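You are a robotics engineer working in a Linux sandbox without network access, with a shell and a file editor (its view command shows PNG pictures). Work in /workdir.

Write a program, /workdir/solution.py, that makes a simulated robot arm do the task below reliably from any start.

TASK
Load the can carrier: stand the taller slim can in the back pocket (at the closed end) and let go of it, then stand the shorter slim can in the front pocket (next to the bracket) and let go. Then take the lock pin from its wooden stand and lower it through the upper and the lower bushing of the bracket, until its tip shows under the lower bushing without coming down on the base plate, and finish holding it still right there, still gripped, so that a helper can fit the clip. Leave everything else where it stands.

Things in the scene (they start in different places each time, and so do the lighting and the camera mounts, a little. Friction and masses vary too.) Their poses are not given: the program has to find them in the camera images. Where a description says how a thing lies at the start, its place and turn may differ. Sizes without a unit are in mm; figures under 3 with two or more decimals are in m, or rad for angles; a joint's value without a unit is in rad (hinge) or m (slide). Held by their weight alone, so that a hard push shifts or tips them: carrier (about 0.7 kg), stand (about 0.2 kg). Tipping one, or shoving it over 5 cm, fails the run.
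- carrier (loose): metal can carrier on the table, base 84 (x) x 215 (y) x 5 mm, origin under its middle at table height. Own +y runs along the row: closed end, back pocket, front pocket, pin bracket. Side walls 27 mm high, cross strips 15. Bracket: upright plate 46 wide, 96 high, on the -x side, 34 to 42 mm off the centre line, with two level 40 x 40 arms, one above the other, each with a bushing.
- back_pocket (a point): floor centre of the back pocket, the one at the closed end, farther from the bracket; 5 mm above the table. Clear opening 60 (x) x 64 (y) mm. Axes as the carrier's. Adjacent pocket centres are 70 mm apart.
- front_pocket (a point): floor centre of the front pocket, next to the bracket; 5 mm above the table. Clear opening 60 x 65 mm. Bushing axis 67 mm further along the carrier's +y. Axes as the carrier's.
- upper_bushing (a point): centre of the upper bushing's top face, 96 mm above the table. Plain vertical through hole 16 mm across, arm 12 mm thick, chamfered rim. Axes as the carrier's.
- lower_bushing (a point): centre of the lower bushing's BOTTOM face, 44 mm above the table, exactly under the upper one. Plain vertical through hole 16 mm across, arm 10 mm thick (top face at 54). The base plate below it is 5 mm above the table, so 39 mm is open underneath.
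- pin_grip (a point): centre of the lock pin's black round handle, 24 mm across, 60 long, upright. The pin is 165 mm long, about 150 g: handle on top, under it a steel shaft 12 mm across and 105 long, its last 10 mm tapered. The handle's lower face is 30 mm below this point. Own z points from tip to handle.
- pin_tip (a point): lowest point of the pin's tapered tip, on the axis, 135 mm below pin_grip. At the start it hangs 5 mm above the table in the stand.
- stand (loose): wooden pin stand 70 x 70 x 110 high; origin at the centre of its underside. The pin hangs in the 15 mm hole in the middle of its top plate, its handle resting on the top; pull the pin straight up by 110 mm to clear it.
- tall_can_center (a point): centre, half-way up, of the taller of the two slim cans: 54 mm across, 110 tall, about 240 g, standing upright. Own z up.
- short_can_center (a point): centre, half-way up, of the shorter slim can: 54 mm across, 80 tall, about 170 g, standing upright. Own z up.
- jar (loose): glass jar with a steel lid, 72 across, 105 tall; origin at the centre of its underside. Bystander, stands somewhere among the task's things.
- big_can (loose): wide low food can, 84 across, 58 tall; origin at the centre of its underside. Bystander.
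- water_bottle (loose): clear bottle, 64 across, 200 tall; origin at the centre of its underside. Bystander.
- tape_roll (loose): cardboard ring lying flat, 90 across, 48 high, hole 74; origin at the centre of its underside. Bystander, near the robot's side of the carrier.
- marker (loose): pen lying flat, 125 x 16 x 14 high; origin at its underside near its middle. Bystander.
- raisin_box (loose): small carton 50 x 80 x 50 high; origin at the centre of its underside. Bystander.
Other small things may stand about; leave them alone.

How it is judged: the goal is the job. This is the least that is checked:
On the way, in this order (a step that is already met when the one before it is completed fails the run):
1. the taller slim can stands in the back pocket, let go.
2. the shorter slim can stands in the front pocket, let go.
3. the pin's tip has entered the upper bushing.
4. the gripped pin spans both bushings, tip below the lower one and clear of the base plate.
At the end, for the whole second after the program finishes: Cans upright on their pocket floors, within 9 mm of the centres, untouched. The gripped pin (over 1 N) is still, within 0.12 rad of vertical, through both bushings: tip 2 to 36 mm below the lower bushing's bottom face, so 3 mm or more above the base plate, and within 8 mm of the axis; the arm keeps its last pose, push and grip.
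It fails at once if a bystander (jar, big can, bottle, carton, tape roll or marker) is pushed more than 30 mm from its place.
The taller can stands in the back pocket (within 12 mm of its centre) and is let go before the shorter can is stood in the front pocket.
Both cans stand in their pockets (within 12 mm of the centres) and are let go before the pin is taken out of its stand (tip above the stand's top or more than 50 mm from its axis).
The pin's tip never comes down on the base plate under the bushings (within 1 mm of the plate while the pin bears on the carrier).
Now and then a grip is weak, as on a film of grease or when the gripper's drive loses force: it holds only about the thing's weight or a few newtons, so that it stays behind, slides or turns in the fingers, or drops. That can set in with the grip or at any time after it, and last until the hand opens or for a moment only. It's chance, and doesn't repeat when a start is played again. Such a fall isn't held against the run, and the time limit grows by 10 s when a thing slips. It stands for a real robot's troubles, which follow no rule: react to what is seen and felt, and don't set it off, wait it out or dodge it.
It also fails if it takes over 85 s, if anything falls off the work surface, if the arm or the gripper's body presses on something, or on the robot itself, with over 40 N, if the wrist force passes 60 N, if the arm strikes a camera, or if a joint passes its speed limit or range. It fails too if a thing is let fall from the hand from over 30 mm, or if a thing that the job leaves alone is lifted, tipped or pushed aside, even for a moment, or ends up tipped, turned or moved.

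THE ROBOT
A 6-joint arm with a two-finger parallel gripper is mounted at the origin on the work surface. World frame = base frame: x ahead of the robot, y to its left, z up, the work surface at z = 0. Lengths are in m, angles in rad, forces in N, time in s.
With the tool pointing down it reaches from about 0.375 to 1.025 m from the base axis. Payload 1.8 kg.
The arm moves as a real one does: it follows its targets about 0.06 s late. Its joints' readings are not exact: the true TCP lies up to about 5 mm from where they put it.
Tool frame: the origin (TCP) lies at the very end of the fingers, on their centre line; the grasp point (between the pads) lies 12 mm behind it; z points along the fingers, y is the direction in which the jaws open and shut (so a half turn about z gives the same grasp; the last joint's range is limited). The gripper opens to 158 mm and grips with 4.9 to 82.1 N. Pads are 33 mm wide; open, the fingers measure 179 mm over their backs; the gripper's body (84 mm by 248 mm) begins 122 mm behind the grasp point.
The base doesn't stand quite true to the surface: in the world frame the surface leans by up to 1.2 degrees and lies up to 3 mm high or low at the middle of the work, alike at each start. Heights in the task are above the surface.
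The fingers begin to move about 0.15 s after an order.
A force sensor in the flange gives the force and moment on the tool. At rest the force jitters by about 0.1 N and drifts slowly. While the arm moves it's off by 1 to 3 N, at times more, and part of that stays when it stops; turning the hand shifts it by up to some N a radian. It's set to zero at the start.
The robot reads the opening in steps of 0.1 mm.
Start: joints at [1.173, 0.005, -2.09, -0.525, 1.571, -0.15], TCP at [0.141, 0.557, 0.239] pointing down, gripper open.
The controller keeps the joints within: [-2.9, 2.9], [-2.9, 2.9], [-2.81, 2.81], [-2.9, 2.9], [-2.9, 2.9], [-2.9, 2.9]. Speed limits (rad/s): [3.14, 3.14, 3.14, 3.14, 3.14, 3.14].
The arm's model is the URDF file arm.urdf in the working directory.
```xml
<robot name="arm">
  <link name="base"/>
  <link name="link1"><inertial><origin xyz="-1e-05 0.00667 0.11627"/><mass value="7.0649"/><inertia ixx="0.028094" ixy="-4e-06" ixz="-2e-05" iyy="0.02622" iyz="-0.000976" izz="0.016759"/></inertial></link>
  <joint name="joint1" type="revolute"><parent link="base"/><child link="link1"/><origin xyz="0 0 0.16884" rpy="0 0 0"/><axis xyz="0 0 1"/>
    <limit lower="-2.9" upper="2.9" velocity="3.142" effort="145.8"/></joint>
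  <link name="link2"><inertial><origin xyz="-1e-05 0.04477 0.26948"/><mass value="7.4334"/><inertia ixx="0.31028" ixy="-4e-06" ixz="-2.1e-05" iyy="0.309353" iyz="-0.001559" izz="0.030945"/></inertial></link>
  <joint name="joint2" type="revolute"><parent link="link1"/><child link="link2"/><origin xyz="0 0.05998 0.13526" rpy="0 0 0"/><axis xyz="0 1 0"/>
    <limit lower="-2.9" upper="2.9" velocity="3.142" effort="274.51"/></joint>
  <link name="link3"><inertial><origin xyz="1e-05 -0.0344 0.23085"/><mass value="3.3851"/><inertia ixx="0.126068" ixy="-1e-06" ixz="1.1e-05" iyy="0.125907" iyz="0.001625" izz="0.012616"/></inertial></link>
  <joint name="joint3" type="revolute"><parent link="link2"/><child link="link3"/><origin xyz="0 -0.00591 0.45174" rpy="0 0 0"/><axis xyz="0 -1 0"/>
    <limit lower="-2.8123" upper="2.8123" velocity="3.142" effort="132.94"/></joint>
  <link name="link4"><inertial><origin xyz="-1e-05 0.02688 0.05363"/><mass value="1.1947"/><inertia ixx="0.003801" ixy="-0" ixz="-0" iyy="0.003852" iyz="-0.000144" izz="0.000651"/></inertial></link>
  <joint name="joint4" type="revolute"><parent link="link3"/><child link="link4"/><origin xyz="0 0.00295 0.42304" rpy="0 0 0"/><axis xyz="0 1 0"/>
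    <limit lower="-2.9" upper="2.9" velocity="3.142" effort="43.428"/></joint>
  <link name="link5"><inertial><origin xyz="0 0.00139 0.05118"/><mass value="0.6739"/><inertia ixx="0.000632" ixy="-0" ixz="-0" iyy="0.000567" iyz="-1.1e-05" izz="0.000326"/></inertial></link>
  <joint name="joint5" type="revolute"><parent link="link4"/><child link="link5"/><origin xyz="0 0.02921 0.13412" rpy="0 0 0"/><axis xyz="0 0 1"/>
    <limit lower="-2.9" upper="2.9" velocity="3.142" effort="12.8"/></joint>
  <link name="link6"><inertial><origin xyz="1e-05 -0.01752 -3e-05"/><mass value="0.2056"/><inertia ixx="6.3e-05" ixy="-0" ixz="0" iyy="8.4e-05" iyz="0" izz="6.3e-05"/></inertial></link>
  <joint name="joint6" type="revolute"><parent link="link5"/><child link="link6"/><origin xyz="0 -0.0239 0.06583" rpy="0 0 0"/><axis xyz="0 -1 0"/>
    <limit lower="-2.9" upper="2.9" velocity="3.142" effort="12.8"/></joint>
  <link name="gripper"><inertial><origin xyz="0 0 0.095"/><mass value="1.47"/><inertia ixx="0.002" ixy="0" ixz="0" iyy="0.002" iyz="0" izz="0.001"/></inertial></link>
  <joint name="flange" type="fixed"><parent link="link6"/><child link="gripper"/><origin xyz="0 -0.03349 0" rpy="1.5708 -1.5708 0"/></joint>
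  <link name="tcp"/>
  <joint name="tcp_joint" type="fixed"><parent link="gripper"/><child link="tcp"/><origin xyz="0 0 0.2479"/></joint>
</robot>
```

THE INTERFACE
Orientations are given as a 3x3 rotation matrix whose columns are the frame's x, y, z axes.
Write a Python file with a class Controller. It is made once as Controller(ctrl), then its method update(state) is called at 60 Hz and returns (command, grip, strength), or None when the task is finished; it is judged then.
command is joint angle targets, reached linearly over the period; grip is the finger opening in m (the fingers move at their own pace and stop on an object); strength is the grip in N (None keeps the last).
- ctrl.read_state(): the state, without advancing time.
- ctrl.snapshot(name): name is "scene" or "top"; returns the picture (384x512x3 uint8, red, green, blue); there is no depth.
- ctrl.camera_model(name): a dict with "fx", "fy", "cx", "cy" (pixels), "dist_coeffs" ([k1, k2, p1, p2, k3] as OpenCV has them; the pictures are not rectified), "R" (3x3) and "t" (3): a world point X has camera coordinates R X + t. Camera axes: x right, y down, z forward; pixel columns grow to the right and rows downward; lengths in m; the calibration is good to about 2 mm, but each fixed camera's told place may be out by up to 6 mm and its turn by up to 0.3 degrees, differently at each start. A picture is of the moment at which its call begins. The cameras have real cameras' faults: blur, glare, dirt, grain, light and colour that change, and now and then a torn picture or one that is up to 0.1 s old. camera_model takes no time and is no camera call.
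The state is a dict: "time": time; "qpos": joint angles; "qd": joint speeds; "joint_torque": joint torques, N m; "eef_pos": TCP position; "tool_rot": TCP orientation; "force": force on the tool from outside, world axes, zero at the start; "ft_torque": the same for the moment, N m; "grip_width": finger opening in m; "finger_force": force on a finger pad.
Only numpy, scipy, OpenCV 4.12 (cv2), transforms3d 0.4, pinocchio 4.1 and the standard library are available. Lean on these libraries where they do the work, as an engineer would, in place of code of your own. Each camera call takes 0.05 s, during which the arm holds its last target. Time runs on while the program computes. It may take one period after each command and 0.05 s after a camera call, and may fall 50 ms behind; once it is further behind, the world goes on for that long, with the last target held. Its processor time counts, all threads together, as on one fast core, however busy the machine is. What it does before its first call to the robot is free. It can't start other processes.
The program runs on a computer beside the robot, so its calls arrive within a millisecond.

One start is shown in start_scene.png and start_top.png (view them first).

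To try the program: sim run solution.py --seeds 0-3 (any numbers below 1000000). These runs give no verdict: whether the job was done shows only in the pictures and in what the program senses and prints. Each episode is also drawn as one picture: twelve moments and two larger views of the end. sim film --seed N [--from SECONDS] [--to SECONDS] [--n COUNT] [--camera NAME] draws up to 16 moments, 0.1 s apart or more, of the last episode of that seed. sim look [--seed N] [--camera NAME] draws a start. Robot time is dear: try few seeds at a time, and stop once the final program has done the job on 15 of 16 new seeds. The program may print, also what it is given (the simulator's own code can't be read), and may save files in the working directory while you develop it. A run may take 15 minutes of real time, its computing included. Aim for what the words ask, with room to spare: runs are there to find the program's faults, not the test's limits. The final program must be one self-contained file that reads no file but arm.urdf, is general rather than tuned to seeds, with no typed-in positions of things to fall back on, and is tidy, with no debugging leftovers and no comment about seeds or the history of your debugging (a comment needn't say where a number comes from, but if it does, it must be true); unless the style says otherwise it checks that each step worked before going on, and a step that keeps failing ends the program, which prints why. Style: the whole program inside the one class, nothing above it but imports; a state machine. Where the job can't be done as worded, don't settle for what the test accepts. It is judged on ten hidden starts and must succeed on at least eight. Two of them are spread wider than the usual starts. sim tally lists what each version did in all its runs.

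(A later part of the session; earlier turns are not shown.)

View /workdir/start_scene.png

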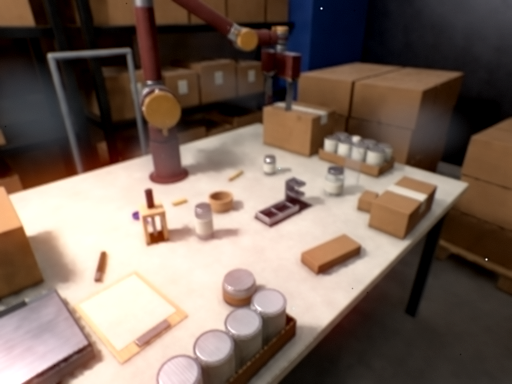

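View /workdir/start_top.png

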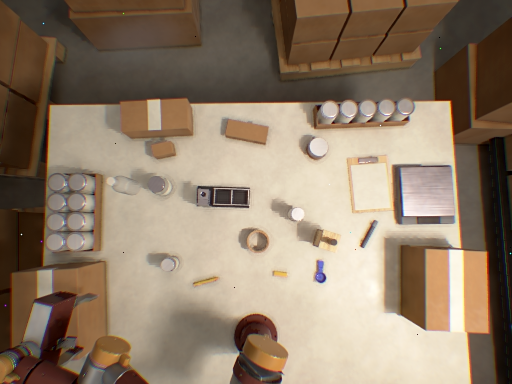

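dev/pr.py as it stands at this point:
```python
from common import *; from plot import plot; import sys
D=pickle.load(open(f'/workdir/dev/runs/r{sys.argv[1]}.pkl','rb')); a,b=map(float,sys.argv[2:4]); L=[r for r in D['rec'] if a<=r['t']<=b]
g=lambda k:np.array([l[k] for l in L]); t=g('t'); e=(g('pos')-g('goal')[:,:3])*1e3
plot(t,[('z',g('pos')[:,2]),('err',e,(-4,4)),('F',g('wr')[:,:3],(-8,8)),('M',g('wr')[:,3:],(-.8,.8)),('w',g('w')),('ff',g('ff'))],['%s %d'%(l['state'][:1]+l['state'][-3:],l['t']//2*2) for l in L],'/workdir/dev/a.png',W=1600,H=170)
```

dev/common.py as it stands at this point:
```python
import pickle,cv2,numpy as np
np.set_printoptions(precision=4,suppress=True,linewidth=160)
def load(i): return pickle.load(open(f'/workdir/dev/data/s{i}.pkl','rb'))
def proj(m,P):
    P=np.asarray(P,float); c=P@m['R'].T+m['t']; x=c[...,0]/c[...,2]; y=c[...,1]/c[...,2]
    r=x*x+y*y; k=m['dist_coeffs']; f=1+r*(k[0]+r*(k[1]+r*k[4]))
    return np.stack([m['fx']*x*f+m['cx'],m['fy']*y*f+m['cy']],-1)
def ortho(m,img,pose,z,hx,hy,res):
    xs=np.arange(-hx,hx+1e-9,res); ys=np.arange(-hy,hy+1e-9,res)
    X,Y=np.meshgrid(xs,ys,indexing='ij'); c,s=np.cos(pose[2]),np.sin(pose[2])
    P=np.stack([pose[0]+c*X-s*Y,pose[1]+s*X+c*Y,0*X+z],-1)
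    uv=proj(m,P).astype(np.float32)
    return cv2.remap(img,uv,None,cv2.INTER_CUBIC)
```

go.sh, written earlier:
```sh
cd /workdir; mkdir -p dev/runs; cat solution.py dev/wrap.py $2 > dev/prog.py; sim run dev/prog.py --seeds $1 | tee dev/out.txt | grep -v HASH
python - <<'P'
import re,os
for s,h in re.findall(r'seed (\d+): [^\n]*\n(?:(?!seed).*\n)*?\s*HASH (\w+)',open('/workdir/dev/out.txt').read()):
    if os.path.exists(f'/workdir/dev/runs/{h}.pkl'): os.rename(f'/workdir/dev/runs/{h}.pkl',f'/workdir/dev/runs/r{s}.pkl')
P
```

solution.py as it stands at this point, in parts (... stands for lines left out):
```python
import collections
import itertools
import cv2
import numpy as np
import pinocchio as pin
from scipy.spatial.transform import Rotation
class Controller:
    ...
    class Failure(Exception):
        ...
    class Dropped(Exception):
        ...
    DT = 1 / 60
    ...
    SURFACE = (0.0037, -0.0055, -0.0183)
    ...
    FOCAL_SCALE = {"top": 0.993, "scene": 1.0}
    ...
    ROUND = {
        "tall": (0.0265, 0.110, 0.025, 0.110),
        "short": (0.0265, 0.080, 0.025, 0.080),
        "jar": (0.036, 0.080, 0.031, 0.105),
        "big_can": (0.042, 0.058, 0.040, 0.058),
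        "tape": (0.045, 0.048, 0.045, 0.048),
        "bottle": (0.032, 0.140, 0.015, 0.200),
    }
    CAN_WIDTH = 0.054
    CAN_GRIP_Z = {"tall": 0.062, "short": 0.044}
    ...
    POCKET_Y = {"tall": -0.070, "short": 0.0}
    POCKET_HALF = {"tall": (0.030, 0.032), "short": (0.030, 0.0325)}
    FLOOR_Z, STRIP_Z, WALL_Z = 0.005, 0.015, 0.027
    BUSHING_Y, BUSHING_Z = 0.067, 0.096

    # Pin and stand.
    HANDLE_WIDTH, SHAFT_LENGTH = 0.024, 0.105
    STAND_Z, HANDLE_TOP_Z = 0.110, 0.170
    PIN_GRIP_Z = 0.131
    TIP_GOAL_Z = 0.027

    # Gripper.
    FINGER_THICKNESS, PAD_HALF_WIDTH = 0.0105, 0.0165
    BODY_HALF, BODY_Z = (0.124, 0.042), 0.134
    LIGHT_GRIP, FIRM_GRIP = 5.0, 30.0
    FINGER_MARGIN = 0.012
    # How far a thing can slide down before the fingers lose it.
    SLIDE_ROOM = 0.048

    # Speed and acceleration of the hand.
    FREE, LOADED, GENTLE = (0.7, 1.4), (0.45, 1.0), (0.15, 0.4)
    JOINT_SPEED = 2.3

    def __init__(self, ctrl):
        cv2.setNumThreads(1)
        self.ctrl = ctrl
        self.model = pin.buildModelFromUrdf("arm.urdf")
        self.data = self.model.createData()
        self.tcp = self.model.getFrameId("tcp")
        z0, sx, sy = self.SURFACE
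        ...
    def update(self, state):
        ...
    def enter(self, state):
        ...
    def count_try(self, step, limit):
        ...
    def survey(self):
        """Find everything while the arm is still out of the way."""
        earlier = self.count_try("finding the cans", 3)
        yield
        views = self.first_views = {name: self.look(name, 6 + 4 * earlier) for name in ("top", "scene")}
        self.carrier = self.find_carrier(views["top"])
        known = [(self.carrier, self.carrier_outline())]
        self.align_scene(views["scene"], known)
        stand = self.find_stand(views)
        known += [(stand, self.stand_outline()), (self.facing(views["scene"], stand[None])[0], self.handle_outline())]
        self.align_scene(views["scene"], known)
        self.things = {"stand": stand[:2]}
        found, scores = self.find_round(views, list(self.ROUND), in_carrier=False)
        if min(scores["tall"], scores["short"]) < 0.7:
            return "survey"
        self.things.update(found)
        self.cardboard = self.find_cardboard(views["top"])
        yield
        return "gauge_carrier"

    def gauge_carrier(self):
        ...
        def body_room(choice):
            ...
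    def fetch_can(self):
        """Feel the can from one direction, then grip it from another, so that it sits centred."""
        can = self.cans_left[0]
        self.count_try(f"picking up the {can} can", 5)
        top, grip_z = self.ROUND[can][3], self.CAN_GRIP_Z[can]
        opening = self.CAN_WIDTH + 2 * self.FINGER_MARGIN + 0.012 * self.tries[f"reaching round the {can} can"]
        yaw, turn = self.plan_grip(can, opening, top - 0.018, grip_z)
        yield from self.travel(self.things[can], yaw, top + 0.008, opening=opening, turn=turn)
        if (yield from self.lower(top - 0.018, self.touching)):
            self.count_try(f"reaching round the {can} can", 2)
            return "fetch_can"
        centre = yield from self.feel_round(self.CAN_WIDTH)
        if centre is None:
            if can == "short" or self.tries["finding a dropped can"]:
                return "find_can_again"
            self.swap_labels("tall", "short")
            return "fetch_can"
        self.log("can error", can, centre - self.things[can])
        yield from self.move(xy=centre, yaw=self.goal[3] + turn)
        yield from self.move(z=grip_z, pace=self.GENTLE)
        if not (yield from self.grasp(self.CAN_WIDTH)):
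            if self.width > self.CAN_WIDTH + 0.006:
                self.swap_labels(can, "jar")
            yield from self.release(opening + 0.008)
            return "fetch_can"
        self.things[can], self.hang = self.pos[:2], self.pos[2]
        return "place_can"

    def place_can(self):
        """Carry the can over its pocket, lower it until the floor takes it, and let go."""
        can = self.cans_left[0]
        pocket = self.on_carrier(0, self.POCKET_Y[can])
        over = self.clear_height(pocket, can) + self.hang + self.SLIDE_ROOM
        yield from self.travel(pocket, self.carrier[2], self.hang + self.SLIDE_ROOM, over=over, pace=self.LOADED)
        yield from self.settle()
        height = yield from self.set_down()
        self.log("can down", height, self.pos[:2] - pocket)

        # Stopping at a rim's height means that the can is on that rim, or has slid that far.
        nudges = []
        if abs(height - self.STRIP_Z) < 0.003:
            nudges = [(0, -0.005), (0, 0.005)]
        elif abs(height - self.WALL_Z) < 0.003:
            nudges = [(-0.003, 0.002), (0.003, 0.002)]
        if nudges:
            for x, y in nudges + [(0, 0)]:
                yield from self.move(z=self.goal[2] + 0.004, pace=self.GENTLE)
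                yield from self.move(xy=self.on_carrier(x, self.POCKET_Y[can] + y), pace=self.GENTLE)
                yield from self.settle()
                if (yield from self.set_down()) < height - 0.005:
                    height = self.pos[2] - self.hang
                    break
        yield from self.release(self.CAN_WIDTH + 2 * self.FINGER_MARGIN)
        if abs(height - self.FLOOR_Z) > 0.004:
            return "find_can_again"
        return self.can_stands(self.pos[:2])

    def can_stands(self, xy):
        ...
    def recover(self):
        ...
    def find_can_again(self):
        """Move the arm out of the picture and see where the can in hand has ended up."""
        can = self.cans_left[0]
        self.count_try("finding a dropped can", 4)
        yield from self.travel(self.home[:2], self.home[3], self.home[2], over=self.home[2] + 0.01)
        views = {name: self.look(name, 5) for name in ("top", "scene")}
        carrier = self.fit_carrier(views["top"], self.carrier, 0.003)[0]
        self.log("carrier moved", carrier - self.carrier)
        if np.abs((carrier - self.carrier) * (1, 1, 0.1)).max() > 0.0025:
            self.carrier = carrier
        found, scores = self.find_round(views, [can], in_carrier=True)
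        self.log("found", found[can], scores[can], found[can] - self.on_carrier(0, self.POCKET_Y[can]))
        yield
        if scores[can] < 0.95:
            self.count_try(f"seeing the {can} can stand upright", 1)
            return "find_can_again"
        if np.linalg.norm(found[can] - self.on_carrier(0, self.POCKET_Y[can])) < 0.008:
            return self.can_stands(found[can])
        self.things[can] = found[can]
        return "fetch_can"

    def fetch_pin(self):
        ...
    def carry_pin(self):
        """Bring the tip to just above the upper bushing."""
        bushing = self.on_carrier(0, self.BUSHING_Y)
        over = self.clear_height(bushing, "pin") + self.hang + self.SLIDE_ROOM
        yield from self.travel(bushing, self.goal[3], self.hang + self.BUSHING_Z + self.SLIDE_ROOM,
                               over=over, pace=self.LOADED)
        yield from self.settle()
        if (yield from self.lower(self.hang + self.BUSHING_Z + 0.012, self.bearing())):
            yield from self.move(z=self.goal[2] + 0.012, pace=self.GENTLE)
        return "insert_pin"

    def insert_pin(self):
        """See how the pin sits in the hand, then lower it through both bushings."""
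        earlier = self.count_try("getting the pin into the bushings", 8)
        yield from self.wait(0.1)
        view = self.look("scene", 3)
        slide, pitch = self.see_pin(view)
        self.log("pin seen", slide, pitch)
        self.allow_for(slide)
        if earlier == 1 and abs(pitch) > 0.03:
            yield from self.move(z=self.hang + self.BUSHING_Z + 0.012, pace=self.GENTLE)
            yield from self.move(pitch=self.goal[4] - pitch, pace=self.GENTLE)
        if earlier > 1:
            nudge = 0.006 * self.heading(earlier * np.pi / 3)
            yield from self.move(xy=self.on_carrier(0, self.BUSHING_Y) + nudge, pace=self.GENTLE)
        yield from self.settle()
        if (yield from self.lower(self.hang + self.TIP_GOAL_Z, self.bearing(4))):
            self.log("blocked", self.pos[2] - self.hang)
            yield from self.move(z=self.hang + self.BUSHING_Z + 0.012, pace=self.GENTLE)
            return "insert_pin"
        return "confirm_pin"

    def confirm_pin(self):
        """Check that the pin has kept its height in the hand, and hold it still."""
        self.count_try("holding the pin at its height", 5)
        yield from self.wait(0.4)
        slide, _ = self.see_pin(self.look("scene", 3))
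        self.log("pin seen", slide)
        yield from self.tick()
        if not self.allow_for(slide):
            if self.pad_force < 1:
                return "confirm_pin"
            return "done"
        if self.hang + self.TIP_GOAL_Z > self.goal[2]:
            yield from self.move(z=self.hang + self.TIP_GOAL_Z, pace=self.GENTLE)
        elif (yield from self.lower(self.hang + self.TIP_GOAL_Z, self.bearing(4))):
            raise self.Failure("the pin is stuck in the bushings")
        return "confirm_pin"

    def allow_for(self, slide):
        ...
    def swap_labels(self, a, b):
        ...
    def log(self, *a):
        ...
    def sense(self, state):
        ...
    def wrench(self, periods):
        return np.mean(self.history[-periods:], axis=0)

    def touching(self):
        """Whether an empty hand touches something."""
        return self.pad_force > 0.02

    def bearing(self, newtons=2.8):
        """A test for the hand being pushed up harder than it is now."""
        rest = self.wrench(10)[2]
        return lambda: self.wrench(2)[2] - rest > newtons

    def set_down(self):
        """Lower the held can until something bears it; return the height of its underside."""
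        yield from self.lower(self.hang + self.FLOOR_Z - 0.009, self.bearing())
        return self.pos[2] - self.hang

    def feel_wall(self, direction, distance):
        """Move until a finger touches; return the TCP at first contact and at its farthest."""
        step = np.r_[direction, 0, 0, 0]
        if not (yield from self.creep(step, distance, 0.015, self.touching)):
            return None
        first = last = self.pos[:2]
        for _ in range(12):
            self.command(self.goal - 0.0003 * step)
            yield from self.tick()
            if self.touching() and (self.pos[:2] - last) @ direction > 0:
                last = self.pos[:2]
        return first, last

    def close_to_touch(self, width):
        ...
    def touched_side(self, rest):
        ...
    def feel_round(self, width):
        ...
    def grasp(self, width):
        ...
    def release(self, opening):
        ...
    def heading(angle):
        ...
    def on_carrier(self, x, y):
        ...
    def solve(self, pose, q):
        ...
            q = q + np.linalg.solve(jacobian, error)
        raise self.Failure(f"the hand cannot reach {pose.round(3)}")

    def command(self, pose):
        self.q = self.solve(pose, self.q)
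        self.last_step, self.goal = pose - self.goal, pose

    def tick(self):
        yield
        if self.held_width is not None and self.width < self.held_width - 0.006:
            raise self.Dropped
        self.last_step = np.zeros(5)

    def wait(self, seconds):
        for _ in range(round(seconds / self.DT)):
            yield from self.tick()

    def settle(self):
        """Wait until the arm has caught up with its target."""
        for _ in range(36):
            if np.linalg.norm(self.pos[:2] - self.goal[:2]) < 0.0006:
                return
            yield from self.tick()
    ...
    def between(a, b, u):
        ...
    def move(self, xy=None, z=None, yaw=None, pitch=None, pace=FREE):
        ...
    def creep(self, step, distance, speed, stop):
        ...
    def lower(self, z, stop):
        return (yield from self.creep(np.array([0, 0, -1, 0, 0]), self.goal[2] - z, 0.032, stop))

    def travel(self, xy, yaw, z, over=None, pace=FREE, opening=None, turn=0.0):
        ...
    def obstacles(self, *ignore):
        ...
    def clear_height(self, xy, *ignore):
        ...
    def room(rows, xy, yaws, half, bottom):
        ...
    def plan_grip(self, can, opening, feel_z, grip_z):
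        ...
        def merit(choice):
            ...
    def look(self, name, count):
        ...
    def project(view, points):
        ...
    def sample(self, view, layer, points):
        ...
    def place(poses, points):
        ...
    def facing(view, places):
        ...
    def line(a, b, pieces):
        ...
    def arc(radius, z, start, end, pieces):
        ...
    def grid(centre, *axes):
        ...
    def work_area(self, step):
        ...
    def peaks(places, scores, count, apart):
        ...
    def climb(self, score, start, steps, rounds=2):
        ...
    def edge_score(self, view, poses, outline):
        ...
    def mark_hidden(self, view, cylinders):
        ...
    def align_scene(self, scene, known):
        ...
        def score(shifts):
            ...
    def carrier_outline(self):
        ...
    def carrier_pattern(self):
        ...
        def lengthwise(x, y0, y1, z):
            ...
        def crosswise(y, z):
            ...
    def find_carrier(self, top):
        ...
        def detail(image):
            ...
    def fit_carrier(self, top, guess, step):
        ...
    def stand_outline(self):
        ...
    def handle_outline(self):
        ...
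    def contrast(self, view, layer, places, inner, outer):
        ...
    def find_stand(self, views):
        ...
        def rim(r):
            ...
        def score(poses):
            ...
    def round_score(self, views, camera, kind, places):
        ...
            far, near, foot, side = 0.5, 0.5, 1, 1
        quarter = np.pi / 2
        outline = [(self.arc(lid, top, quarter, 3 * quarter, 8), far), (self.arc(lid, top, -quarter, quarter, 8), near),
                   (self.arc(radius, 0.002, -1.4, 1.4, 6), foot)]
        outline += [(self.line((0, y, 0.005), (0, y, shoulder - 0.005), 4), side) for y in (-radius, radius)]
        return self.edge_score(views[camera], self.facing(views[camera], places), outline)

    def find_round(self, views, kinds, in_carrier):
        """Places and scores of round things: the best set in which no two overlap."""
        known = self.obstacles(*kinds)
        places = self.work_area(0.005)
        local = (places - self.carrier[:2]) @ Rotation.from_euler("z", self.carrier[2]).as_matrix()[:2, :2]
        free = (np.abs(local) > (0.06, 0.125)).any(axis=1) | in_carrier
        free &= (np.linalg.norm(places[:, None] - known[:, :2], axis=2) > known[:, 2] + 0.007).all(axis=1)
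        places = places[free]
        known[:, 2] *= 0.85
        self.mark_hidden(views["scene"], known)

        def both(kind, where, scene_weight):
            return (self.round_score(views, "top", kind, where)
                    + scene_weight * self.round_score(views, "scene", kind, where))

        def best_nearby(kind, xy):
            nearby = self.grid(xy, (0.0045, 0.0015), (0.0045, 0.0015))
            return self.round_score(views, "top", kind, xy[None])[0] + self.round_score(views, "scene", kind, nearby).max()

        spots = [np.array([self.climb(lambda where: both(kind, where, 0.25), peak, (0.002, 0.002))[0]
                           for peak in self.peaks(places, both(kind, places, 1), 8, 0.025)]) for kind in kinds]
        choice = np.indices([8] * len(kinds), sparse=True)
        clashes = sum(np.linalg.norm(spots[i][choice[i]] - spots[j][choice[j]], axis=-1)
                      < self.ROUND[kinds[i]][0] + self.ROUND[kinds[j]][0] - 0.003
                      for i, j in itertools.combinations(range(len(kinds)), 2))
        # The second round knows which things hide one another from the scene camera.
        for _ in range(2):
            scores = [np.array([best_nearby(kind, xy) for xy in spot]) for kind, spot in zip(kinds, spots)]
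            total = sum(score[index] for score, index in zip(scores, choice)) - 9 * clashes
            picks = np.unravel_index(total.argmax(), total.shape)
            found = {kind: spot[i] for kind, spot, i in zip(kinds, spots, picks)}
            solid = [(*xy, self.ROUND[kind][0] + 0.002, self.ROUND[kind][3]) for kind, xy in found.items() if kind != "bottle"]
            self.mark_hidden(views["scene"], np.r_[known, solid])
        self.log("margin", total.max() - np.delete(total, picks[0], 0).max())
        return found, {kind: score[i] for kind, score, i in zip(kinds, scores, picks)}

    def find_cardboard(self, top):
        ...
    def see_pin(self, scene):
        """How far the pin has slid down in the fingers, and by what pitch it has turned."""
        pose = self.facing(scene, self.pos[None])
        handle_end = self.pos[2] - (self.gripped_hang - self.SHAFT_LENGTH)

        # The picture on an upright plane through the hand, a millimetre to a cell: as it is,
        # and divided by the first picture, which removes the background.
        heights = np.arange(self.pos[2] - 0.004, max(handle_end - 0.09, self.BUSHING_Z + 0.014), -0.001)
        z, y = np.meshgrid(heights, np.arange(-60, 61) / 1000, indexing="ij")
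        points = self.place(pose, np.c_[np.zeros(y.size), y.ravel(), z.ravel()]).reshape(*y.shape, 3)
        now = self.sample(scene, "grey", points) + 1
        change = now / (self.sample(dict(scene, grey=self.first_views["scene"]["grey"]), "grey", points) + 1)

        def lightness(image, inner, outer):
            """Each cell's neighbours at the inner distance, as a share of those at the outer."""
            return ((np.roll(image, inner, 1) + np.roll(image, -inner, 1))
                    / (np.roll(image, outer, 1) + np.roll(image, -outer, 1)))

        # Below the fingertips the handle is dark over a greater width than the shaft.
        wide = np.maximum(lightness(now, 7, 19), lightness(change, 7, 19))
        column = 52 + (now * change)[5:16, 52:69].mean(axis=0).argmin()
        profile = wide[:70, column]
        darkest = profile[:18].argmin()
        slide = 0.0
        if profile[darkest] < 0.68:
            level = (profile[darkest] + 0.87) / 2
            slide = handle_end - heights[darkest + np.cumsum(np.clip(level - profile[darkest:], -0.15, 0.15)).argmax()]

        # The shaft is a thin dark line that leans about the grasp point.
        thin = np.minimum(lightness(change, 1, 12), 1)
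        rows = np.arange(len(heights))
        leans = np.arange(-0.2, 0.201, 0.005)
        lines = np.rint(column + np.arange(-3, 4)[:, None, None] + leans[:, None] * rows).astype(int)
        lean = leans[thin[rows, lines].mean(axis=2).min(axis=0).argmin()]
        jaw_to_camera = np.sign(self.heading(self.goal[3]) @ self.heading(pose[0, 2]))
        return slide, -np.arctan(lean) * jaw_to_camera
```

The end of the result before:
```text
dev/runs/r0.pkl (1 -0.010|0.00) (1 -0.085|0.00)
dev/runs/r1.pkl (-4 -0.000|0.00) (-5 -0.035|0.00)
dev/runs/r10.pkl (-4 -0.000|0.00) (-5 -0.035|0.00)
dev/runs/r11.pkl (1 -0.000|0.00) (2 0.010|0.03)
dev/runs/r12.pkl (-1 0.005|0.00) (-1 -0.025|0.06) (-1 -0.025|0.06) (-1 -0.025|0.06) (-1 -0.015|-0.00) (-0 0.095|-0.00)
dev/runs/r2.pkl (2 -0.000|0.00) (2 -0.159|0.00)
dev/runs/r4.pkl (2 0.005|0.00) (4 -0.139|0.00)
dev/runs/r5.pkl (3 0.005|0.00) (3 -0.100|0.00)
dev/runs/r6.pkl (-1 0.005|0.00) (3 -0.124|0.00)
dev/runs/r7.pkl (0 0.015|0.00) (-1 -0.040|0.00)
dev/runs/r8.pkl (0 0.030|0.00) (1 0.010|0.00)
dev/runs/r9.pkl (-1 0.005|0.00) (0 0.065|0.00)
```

```bash
cd /workdir; sed -i 's/return slide, -np.arctan/return slide, np.arctan/; s/TIP_GOAL_Z = 0.027/TIP_GOAL_Z = 0.025/' solution.py; cat > dev/inj.py <<'E'

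_Dbg = Controller
class Controller(_Dbg):
    # (state, can, delay, ticks)
    PLAN={'13':[('place_can','tall',0.0,60),('carry_pin',None,1.0,6)],
          '14':[('place_can','tall',1.9,30),('place_can','short',1.5,5)],
          '15':[('place_can','short',1.8,30),('insert_pin',None,2.4,25)],
          '16':[('place_can','tall',1.5,6),('insert_pin',None,1.0,5)]}
    def __init__(s,ctrl):
        s.t_in=0; super().__init__(ctrl); s.loose=0; s.plan=[]
        for k,v in s.PLAN.items():
            if np.allclose(pickle.load(open(f'/workdir/dev/data/s{k}.pkl','rb'))['top_m']['t'],s.cams['top']['t']): s.plan=list(v)
    def enter(s,st): s.t_in=s.time; super().enter(st)
    def update(s,st):
        r=super().update(st)
        for p in list(s.plan):
            if s.state==p[0] and (p[1] is None or s.cans_left[0]==p[1]) and s.time-s.t_in>=p[2]:
                s.plan.remove(p); s.loose=p[3]; s.lw=s.width+.0012; s.log('INJECT',p[3],s.pos)
        if s.loose and r: s.loose-=1; return r[0],s.lw,r[2]
        return r
E
bash dev/go.sh 13-16 dev/inj.py 2>&1 | grep -v -e feel -e margin -e held -e plan -e grasp -e ' error'
```

```text
seed 13: ran (58.96 s, 1.74 s of it while the program computed)
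  peaks (forces smoothed over 0.04 s; joint_speed as a share of its limit): {'wrist_N': 6.95, 'joint_speed': 0.73}
  printed:
    0.0 -> survey
    1.8 -> gauge_carrier
    9.6 -> fetch_can
    18.7 -> place_can
    18.7 INJECT 60 [0.4699, -0.2708, 0.0617]
    18.9 WEAK True 0.3473 [0.4697, -0.2708, 0.0634]
    19.9 -> recover
    19.9 WEAK False 0.0 [0.4793, -0.2678, 0.2163]
    20.2 -> find_can_again
    23.6 carrier moved [0.0005, 0.0, 0.0]
    23.6 found [0.4708, -0.2708] 1.5018 [-0.1983, -0.1532]
    24.2 -> fetch_can
    33.3 -> place_can
    38.2 can down 0.0043 [0.0004, 0.0001]
    38.6 -> fetch_can
    47.9 -> place_can
    51.3 can down 0.0488 [0.0019, -0.0]
    51.7 -> find_can_again
    55.1 carrier moved [0.0, 0.0, -0.0072]
    55.1 found [0.723, 0.325] 0.8962 [0.0407, 0.3738]
    55.8 -> find_can_again
    56.9 carrier moved [0.0, 0.0, -0.0072]
    56.9 found [0.6458, -0.0898] 0.8482 [-0.0365, -0.041]
    Stopped in state 'find_can_again': seeing the short can stand upright failed 1 times
    57.6 -> done
seed 14: ran (28.59 s, 1.43 s of it while the program computed)
  peaks (forces smoothed over 0.04 s; joint_speed as a share of its limit): {'wrist_N': 6.83, 'joint_speed': 0.73}
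  printed:
    0.0 -> survey
    1.7 -> gauge_carrier
    9.7 -> fetch_can
    18.6 -> place_can
    20.6 INJECT 30 [0.5165, 0.2028, 0.2039]
    20.7 WEAK True 0.0675 [0.5638, 0.1463, 0.2041]
    21.3 -> recover
    21.3 WEAK False 0.0 [0.6624, -0.0763, 0.2053]
    21.5 -> find_can_again
    24.8 carrier moved [0.0, 0.0, 0.0]
    24.8 found [0.3858, -0.098] 0.8479 [-0.2872, 0.0693]
    25.5 -> find_can_again
    26.6 carrier moved [0.0, 0.0, 0.0]
    26.6 found [0.385, -0.0988] 0.8587 [-0.288, 0.0685]
    Stopped in state 'find_can_again': seeing the tall can stand upright failed 1 times
    27.3 -> done
seed 15: ran (70.44 s, 1.93 s of it while the program computed)
  peaks (forces smoothed over 0.04 s; joint_speed as a share of its limit): {'wrist_N': 6.93, 'joint_speed': 0.73}
  printed:
    0.0 -> survey
    1.8 -> gauge_carrier
    9.7 -> fetch_can
    18.3 -> place_can
    18.3 WEAK True 6.8564 [0.5029, -0.1994, 0.0621]
    18.5 WEAK False 29.7907 [0.5024, -0.1993, 0.0638]
    22.6 can down 0.0063 [0.0002, -0.0001]
    23.0 -> fetch_can
    31.6 -> place_can
    33.4 INJECT 30 [0.5348, 0.075, 0.203]
    33.6 WEAK True 5.2083 [0.5341, 0.021, 0.2032]
    34.1 -> recover
    34.1 WEAK False 0.0 [0.5267, -0.0283, 0.2016]
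    34.4 -> find_can_again
    37.3 carrier moved [0.0018, 0.0, -0.0048]
    37.3 found [0.4958, 0.077] 1.0832 [-0.0302, 0.1068]
    37.9 -> fetch_can
    42.9 -> find_can_again
    46.0 carrier moved [0.0018, 0.0, -0.0048]
    46.0 found [0.4958, 0.077] 1.0854 [-0.0302, 0.1068]
    46.7 -> fetch_can
    51.6 -> find_can_again
    54.7 carrier moved [0.0018, 0.0, -0.0048]
    54.7 found [0.4958, 0.077] 1.0921 [-0.0302, 0.1068]
    55.4 -> fetch_can
    60.4 -> find_can_again
    63.5 carrier moved [0.0018, 0.0, -0.0048]
    63.5 found [0.4958, 0.077] 1.0896 [-0.0302, 0.1068]
    64.2 -> fetch_can
    69.1 -> find_can_again
    Stopped in state 'find_can_again': finding a dropped can failed 4 times
    69.1 -> done
seed 16: ran (27.49 s, 1.48 s of it while the program computed)
  peaks (forces smoothed over 0.04 s; joint_speed as a share of its limit): {'wrist_N': 7.14, 'joint_speed': 0.73}
  printed:
    0.0 -> survey
    1.7 -> gauge_carrier
    10.2 -> fetch_can
    18.8 -> place_can
    20.3 INJECT 6 [0.5292, 0.2072, 0.2066]
    20.5 WEAK True 0.0433 [0.5482, 0.1612, 0.2084]
    20.7 -> recover
    20.7 WEAK False 0.0 [0.5638, 0.1133, 0.21]
    20.9 -> find_can_again
    23.7 carrier moved [0.0005, 0.0, -0.0048]
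    23.7 found [0.335, -0.348] 0.9147 [-0.2459, -0.3336]
    24.4 -> find_can_again
    25.5 carrier moved [0.0, 0.0, 0.0]
    25.5 found [0.3358, -0.3472] 0.8855 [-0.2451, -0.3328]
    Stopped in state 'find_can_again': seeing the tall can stand upright failed 1 times
    26.2 -> done
seed 13 drawn, picture: /workdir/pics/film_68_13.png
seed 14 drawn, picture: /workdir/pics/film_68_14.png
seed 15 drawn, picture: /workdir/pics/film_68_15.png
seed 16 drawn, picture: /workdir/pics/film_68_16.png
4 run
```

```bash
cd /workdir; sim film --seed 13 --from 47.8 --to 52.5 --n 12; cd dev; python pr.py 13 46 53; python - <<'E'
from common import *
T=[]
for s in (13,14,15,16):
    D=pickle.load(open(f'runs/r{s}.pkl','rb'))
    T.append(np.vstack([cv2.resize(np.mean([p[2] for p in D['pics'] if p[1]==n][-5:],0).astype(np.uint8)[125:275,120:370,::-1],None,fx=1.9,fy=1.9,interpolation=cv2.INTER_CUBIC) for n in ('top','scene')]))
cv2.imwrite('b.png',np.hstack(T))
E
ls -t ../pics | head -2
```

View /workdir/dev/a.png

View /workdir/dev/b.png

```text
picture: /workdir/pics/part_0_13.png
part_0_13.png
film_68_16.png
```

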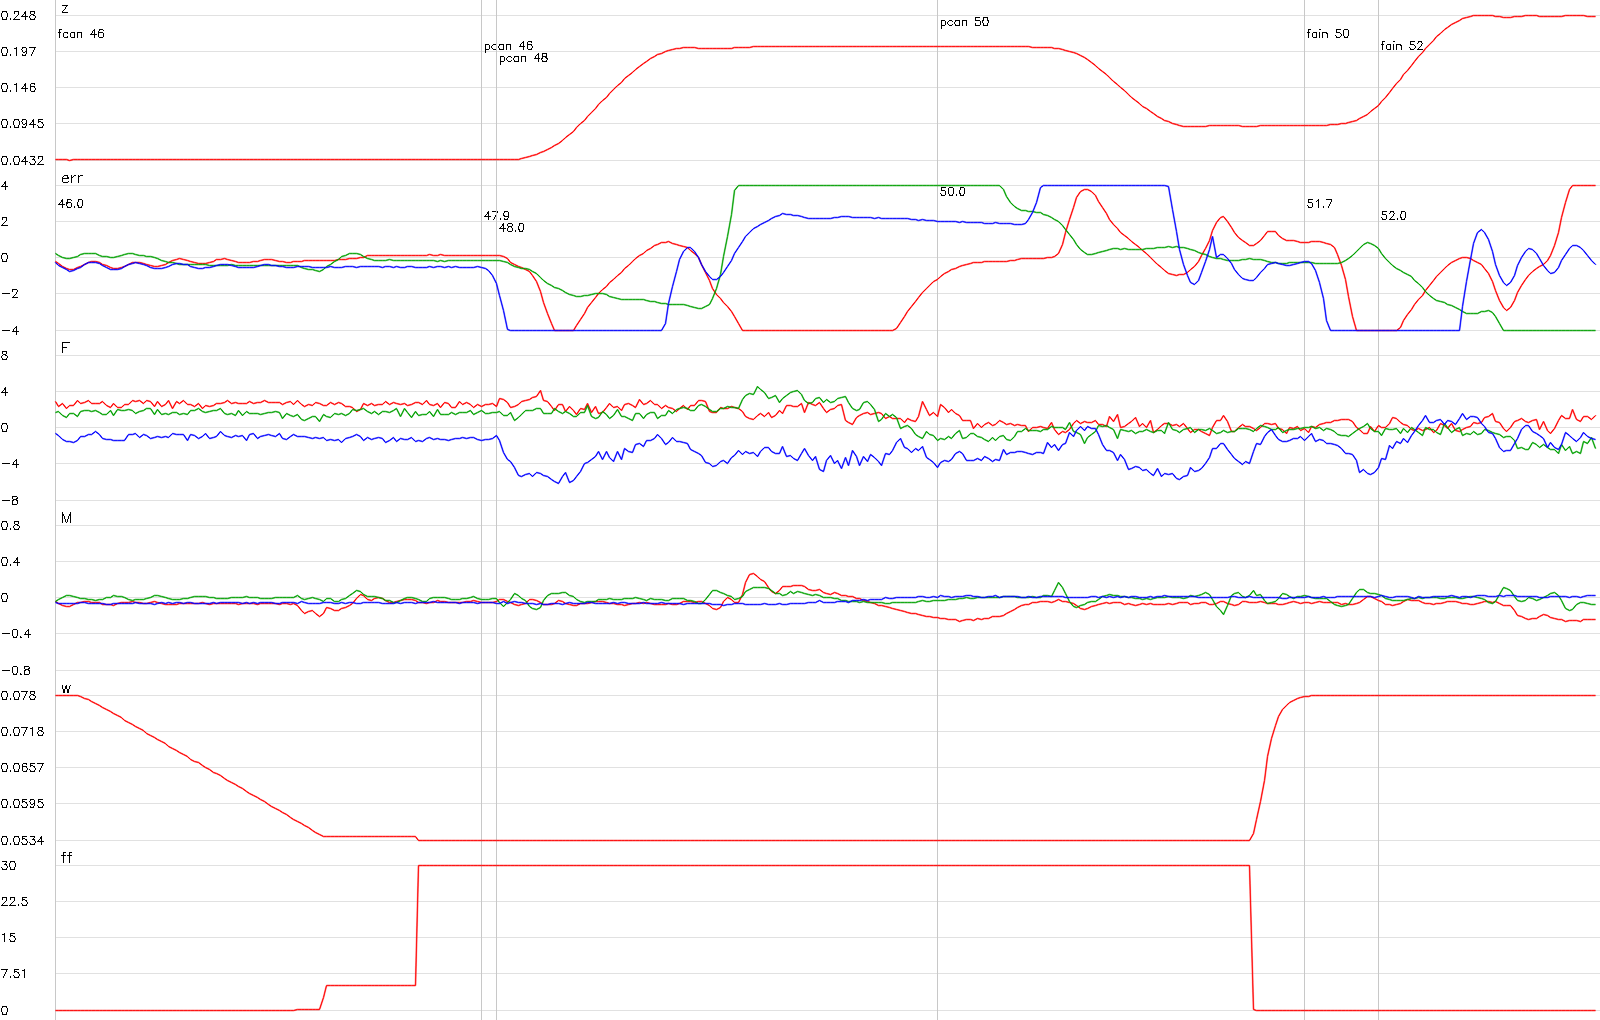

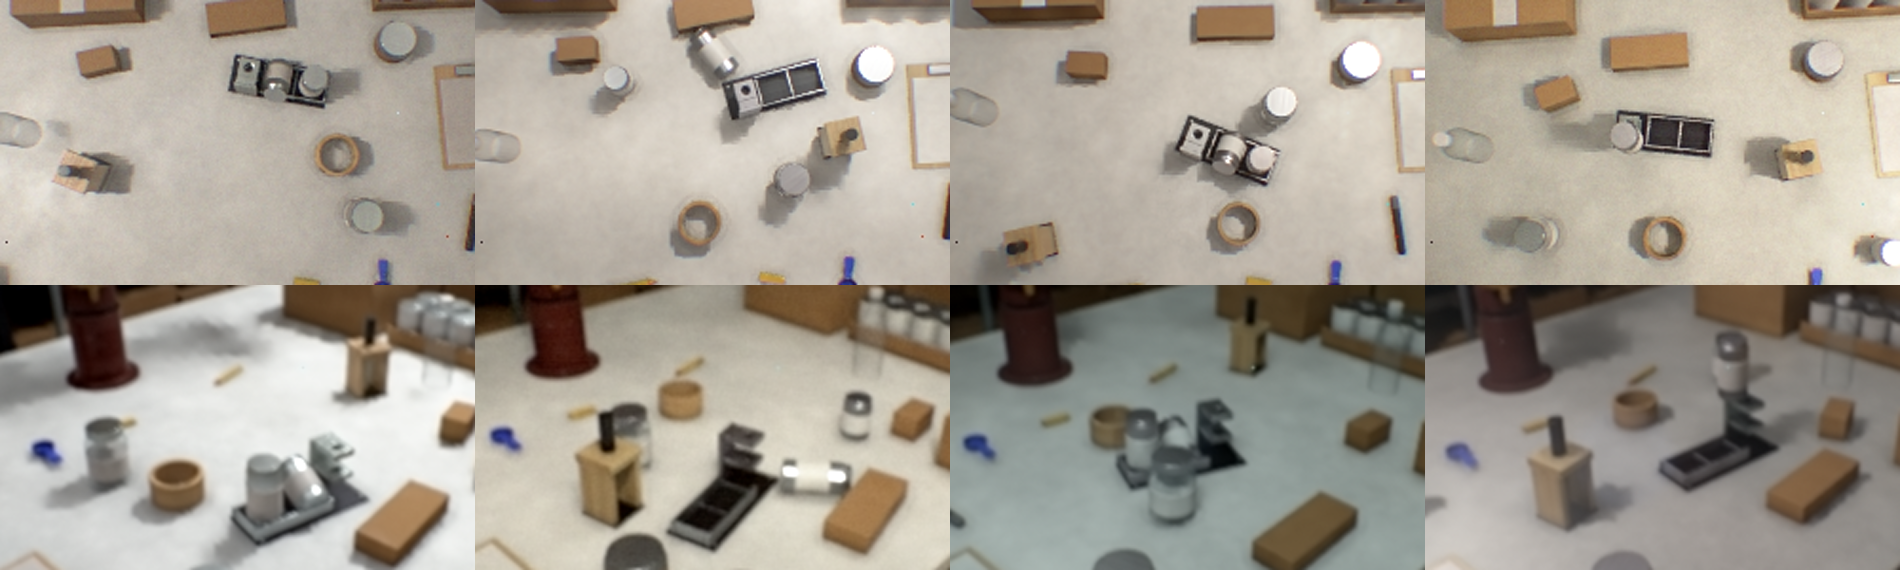

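```bash
cd /workdir; python - <<'E'
s=open('solution.py').read()
def between(a,b,new):
    global s
    i=s.index(a); j=s.index(b,i); s=s[:i]+new+s[j:]
def rep(a,b):
    global s
    assert s.count(a)==1,(a,s.count(a)); s=s.replace(a,b)
between("    def bearing(","    def feel_wall",'''    def lower_load(self, height):
        """Lower the held thing's lowest point to a height; return True if something bears it first."""
        def pushed_up(newtons):
            return lambda: self.wrench(2)[2] - rest > newtons

        while True:
            yield from self.wait(0.25)
            rest = self.wrench(8)[2]
            if not (yield from self.lower(self.hang + height, pushed_up(3))):
                return False
            # A real support pushes back harder when pressed; a sensor error does not.
            if (yield from self.creep(self.DOWN, 0.0025, 0.008, pushed_up(6))):
                return True

    def set_down(self):
        """Lower the held can as far as it goes; return the height of its underside."""
        yield from self.settle()
        yield from self.lower_load(self.FLOOR_Z - 0.009)
        return self.pos[2] - self.hang

    def stands_higher_than(self, z):
        """Whether the fingers, closed part of the way at this height, meet anything."""
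        yield from self.move(z=z, pace=self.GENTLE)
        yield from self.settle()
        opening = self.opening
        touched = yield from self.close_to_touch(self.CAN_WIDTH - 0.004)
        yield from self.release(opening)
        return touched

''')
rep("self.creep(np.array([0, 0, -1, 0, 0]),","self.creep(self.DOWN,")
rep("    JOINT_SPEED = 2.3\n","    JOINT_SPEED = 2.3\n    DOWN = np.array([0, 0, -1, 0, 0])\n")
rep("LIGHT_GRIP, FIRM_GRIP = 5.0, 30.0","LIGHT_GRIP, FIRM_GRIP, HARD_GRIP = 5.0, 30.0, 70.0")
rep("        yield from self.settle()\n        height = yield","        height = yield")
rep("                yield from self.settle()\n                if (yield from self.set_down())","                if (yield from self.set_down())")
rep('''        if abs(height - self.FLOOR_Z) > 0.004:
            return "find_can_again"
''','''        if abs(height - self.FLOOR_Z) > 0.004:
            if (yield from self.stands_higher_than(self.FLOOR_Z + self.ROUND[can][3] + 0.003)):
                return "find_can_again"
''')
rep("self.lower(self.hang + self.BUSHING_Z + 0.012, self.bearing())","self.lower_load(self.BUSHING_Z + 0.012)")
s=s.replace("self.lower(self.hang + self.TIP_GOAL_Z, self.bearing(4))","self.lower_load(self.TIP_GOAL_Z)")
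between("    def tick(","    def wait(",'''    def tick(self):
        """Let one period pass, watching the grip."""
        yield
        if self.held_width is not None:
            if self.width < self.held_width - 0.006:
                raise self.Dropped
            if self.pad_force < self.FIRM_GRIP / 2:
                self.strength = self.HARD_GRIP
        self.last_step = np.zeros(5)

''')
rep('''            if can == "short" or self.tries["finding a dropped can"]:
                return "find_can_again"
''','''            if can == "short" or self.tries["finding a dropped can"]:
                raise self.Failure(f"the {can} can does not stand where the cameras saw it")
''')
between('''        self.count_try("finding a dropped can", 4)''','''        yield from self.travel(self.home''','''        self.count_try("finding a dropped can", 3)
        places = self.grid(self.pos[:2], (0.15, 0.004), (0.15, 0.004))
''')
rep("self.find_round(views, [can], in_carrier=True)","self.find_round(views, [can], places)")
rep('''            self.count_try(f"seeing the {can} can stand upright", 1)
            return "find_can_again"
''','''            raise self.Failure(f"the {can} can fell and no longer stands upright on the table")
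''')
rep("if scores[can] < 0.95:","if scores[can] < 0.9:")
rep("        found, scores = self.find_round(views, list(self.ROUND), in_carrier=False)\n",'''        places = self.work_area(0.005)
        local = (places - self.carrier[:2]) @ Rotation.from_euler("z", self.carrier[2]).as_matrix()[:2, :2]
        found, scores = self.find_round(views, list(self.ROUND), places[(np.abs(local) > (0.06, 0.125)).any(axis=1)])
''')
rep("def find_round(self, views, kinds, in_carrier):","def find_round(self, views, kinds, places):")
between('''        known = self.obstacles(*kinds)''','''        known[:, 2] *= 0.85''','''        known = self.obstacles(*kinds)
        places = places[(np.linalg.norm(places[:, None] - known[:, :2], axis=2) > known[:, 2] + 0.007).all(axis=1)]
''')
open('solution.py','w').write(s)
s=open('dev/inj.py').read()
between("    PLAN=","    def __init__",'''    PLAN={'13':[('place_can','short',1.5,3),('carry_pin',None,1.0,3)],
          '14':[('place_can','short',2.75,30),('insert_pin',None,2.4,25)],
          '16':[('place_can','tall',3.9,10),('insert_pin',None,1.0,4)],
          '17':[('place_can','tall',0.0,19),('fetch_pin',None,9.0,90)]}
''')
open('dev/inj.py','w').write(s)
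E
bash dev/go.sh 13,14,16,17 dev/inj.py 2>&1 | grep -v -e feel -e margin -e held -e plan -e grasp -e ' error'
```

```text
seed 13: ran (63.1 s, 1.02 s of it while the program computed)
  peaks (forces smoothed over 0.04 s; joint_speed as a share of its limit): {'wrist_N': 6.86, 'joint_speed': 0.73}
  printed:
    0.0 -> survey
    1.6 -> gauge_carrier
    9.3 -> fetch_can
    18.5 -> place_can
    23.9 can down 0.0115 [0.0012, -0.0005]
    28.3 -> fetch_can
    37.1 -> place_can
    38.6 INJECT 3 [0.6365, 0.1929, 0.2036]
    38.8 WEAK True 7.7621 [0.6553, 0.1386, 0.2037]
    38.8 WEAK False 70.0421 [0.6621, 0.1138, 0.2037]
    42.3 can down 0.0059 [0.0007, -0.0001]
    42.7 -> fetch_pin
    54.3 -> carry_pin
    55.3 INJECT 3 [0.6364, 0.1787, 0.2856]
    55.4 WEAK True 6.5215 [0.6661, 0.1128, 0.2853]
    55.5 WEAK False 70.0589 [0.6747, 0.0892, 0.2853]
    58.2 -> insert_pin
    58.3 pin seen 0.011 -0.03
    61.2 -> confirm_pin
    61.6 pin seen 0.005
    61.7 -> done
seed 14: ran (83.64 s, 1.04 s of it while the program computed)
  peaks (forces smoothed over 0.04 s; joint_speed as a share of its limit): {'wrist_N': 6.93, 'joint_speed': 0.73}
  printed:
    0.0 -> survey
    1.6 -> gauge_carrier
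    9.5 -> fetch_can
    18.5 -> place_can
    24.2 can down 0.0047 [0.0006, -0.0004]
    24.6 -> fetch_can
    34.4 -> place_can
    37.1 INJECT 30 [0.6557, -0.099, 0.1993]
    37.3 WEAK True 0.1191 [0.655, -0.0997, 0.166]
    37.9 -> recover
    37.9 WEAK False 0.0 [0.6549, -0.1003, 0.0941]
    38.1 -> find_can_again
    41.6 carrier moved [0.0, 0.0005, -0.0096]
    41.6 found [0.5209, -0.1281] 1.3928 [-0.1321, -0.0279]
    42.2 -> fetch_can
    50.6 -> place_can
    55.6 can down 0.005 [0.0017, -0.0005]
    56.0 -> fetch_pin
    66.1 -> carry_pin
    70.0 -> insert_pin
    70.1 pin seen 0.003 0.0
    72.4 INJECT 25 [0.6339, -0.0363, 0.1773]
    72.5 WEAK True 6.0483 [0.6339, -0.0363, 0.172]
    73.0 -> recover
    73.0 WEAK False 2.5321 [0.6355, -0.0361, 0.1697]
    73.3 -> fetch_pin
    81.7 -> confirm_pin
    82.1 pin seen 0.0011
    82.3 -> done
seed 16: ran (64.26 s, 0.97 s of it while the program computed)
  peaks (forces smoothed over 0.04 s; joint_speed as a share of its limit): {'wrist_N': 7.14, 'joint_speed': 0.73}
  printed:
    0.0 -> survey
    1.6 -> gauge_carrier
    10.0 -> fetch_can
    19.1 -> place_can
    23.0 INJECT 10 [0.5812, -0.0144, 0.11]
    23.2 WEAK True 0.0562 [0.5826, -0.0147, 0.108]
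    23.4 WEAK False 69.0198 [0.5812, -0.0147, 0.1035]
    24.2 can down 0.0403 [0.0006, -0.0001]
    28.4 -> fetch_can
    37.4 -> place_can
    43.8 can down 0.0042 [0.0008, -0.0001]
    44.2 -> fetch_pin
    52.9 WEAK True 17.2062 [0.5198, -0.2276, 0.131]
    53.3 WEAK False 70.2858 [0.5162, -0.2258, 0.1363]
    54.8 -> carry_pin
    59.0 -> insert_pin
    59.1 pin seen 0.0049 -0.02
    60.0 INJECT 4 [0.5978, 0.1218, 0.2227]
    60.2 WEAK True 20.4742 [0.5978, 0.1219, 0.2173]
    60.2 WEAK False 53.8459 [0.5979, 0.1215, 0.2152]
    62.3 -> confirm_pin
    62.7 pin seen 0.0059
    62.9 -> done
seed 17: ran (80.99 s, 1.18 s of it while the program computed)
  peaks (forces smoothed over 0.04 s; joint_speed as a share of its limit): {'wrist_N': 6.61, 'joint_speed': 0.73}
  printed:
    0.0 -> survey
    1.7 -> gauge_carrier
    10.1 -> fetch_can
    19.3 -> place_can
    19.3 INJECT 19 [0.3564, 0.303, 0.0619]
    19.5 WEAK True 7.9901 [0.3555, 0.3022, 0.0622]
    19.9 -> recover
    19.9 WEAK False 0.0 [0.3539, 0.3004, 0.136]
    20.1 -> find_can_again
    22.3 carrier moved [0.0, 0.0, 0.0]
    22.3 found [0.3539, 0.3003] 1.7874 [-0.2551, 0.4721]
    22.9 -> fetch_can
    31.1 -> place_can
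    36.8 can down 0.0049 [0.0007, -0.0004]
    37.1 -> fetch_can
    45.3 -> place_can
    50.7 can down 0.004 [0.0009, -0.0002]
    51.1 -> fetch_pin
    60.1 INJECT 90 [0.6313, -0.3229, 0.1311]
    60.2 WEAK True 6.8316 [0.6307, -0.3225, 0.1311]
    61.8 -> recover
    61.8 WEAK False 0.0 [0.6307, -0.3236, 0.2837]
    62.0 -> fetch_pin
    71.7 -> carry_pin
    75.7 -> insert_pin
    75.8 pin seen -0.0024 0.0
    79.1 -> confirm_pin
    79.5 pin seen -0.0024
    79.6 -> done
seed 13 drawn, picture: /workdir/pics/film_72_13.png
seed 14 drawn, picture: /workdir/pics/film_72_14.png
seed 16 drawn, picture: /workdir/pics/film_72_16.png
seed 17 drawn, picture: /workdir/pics/film_72_17.png
4 run
```

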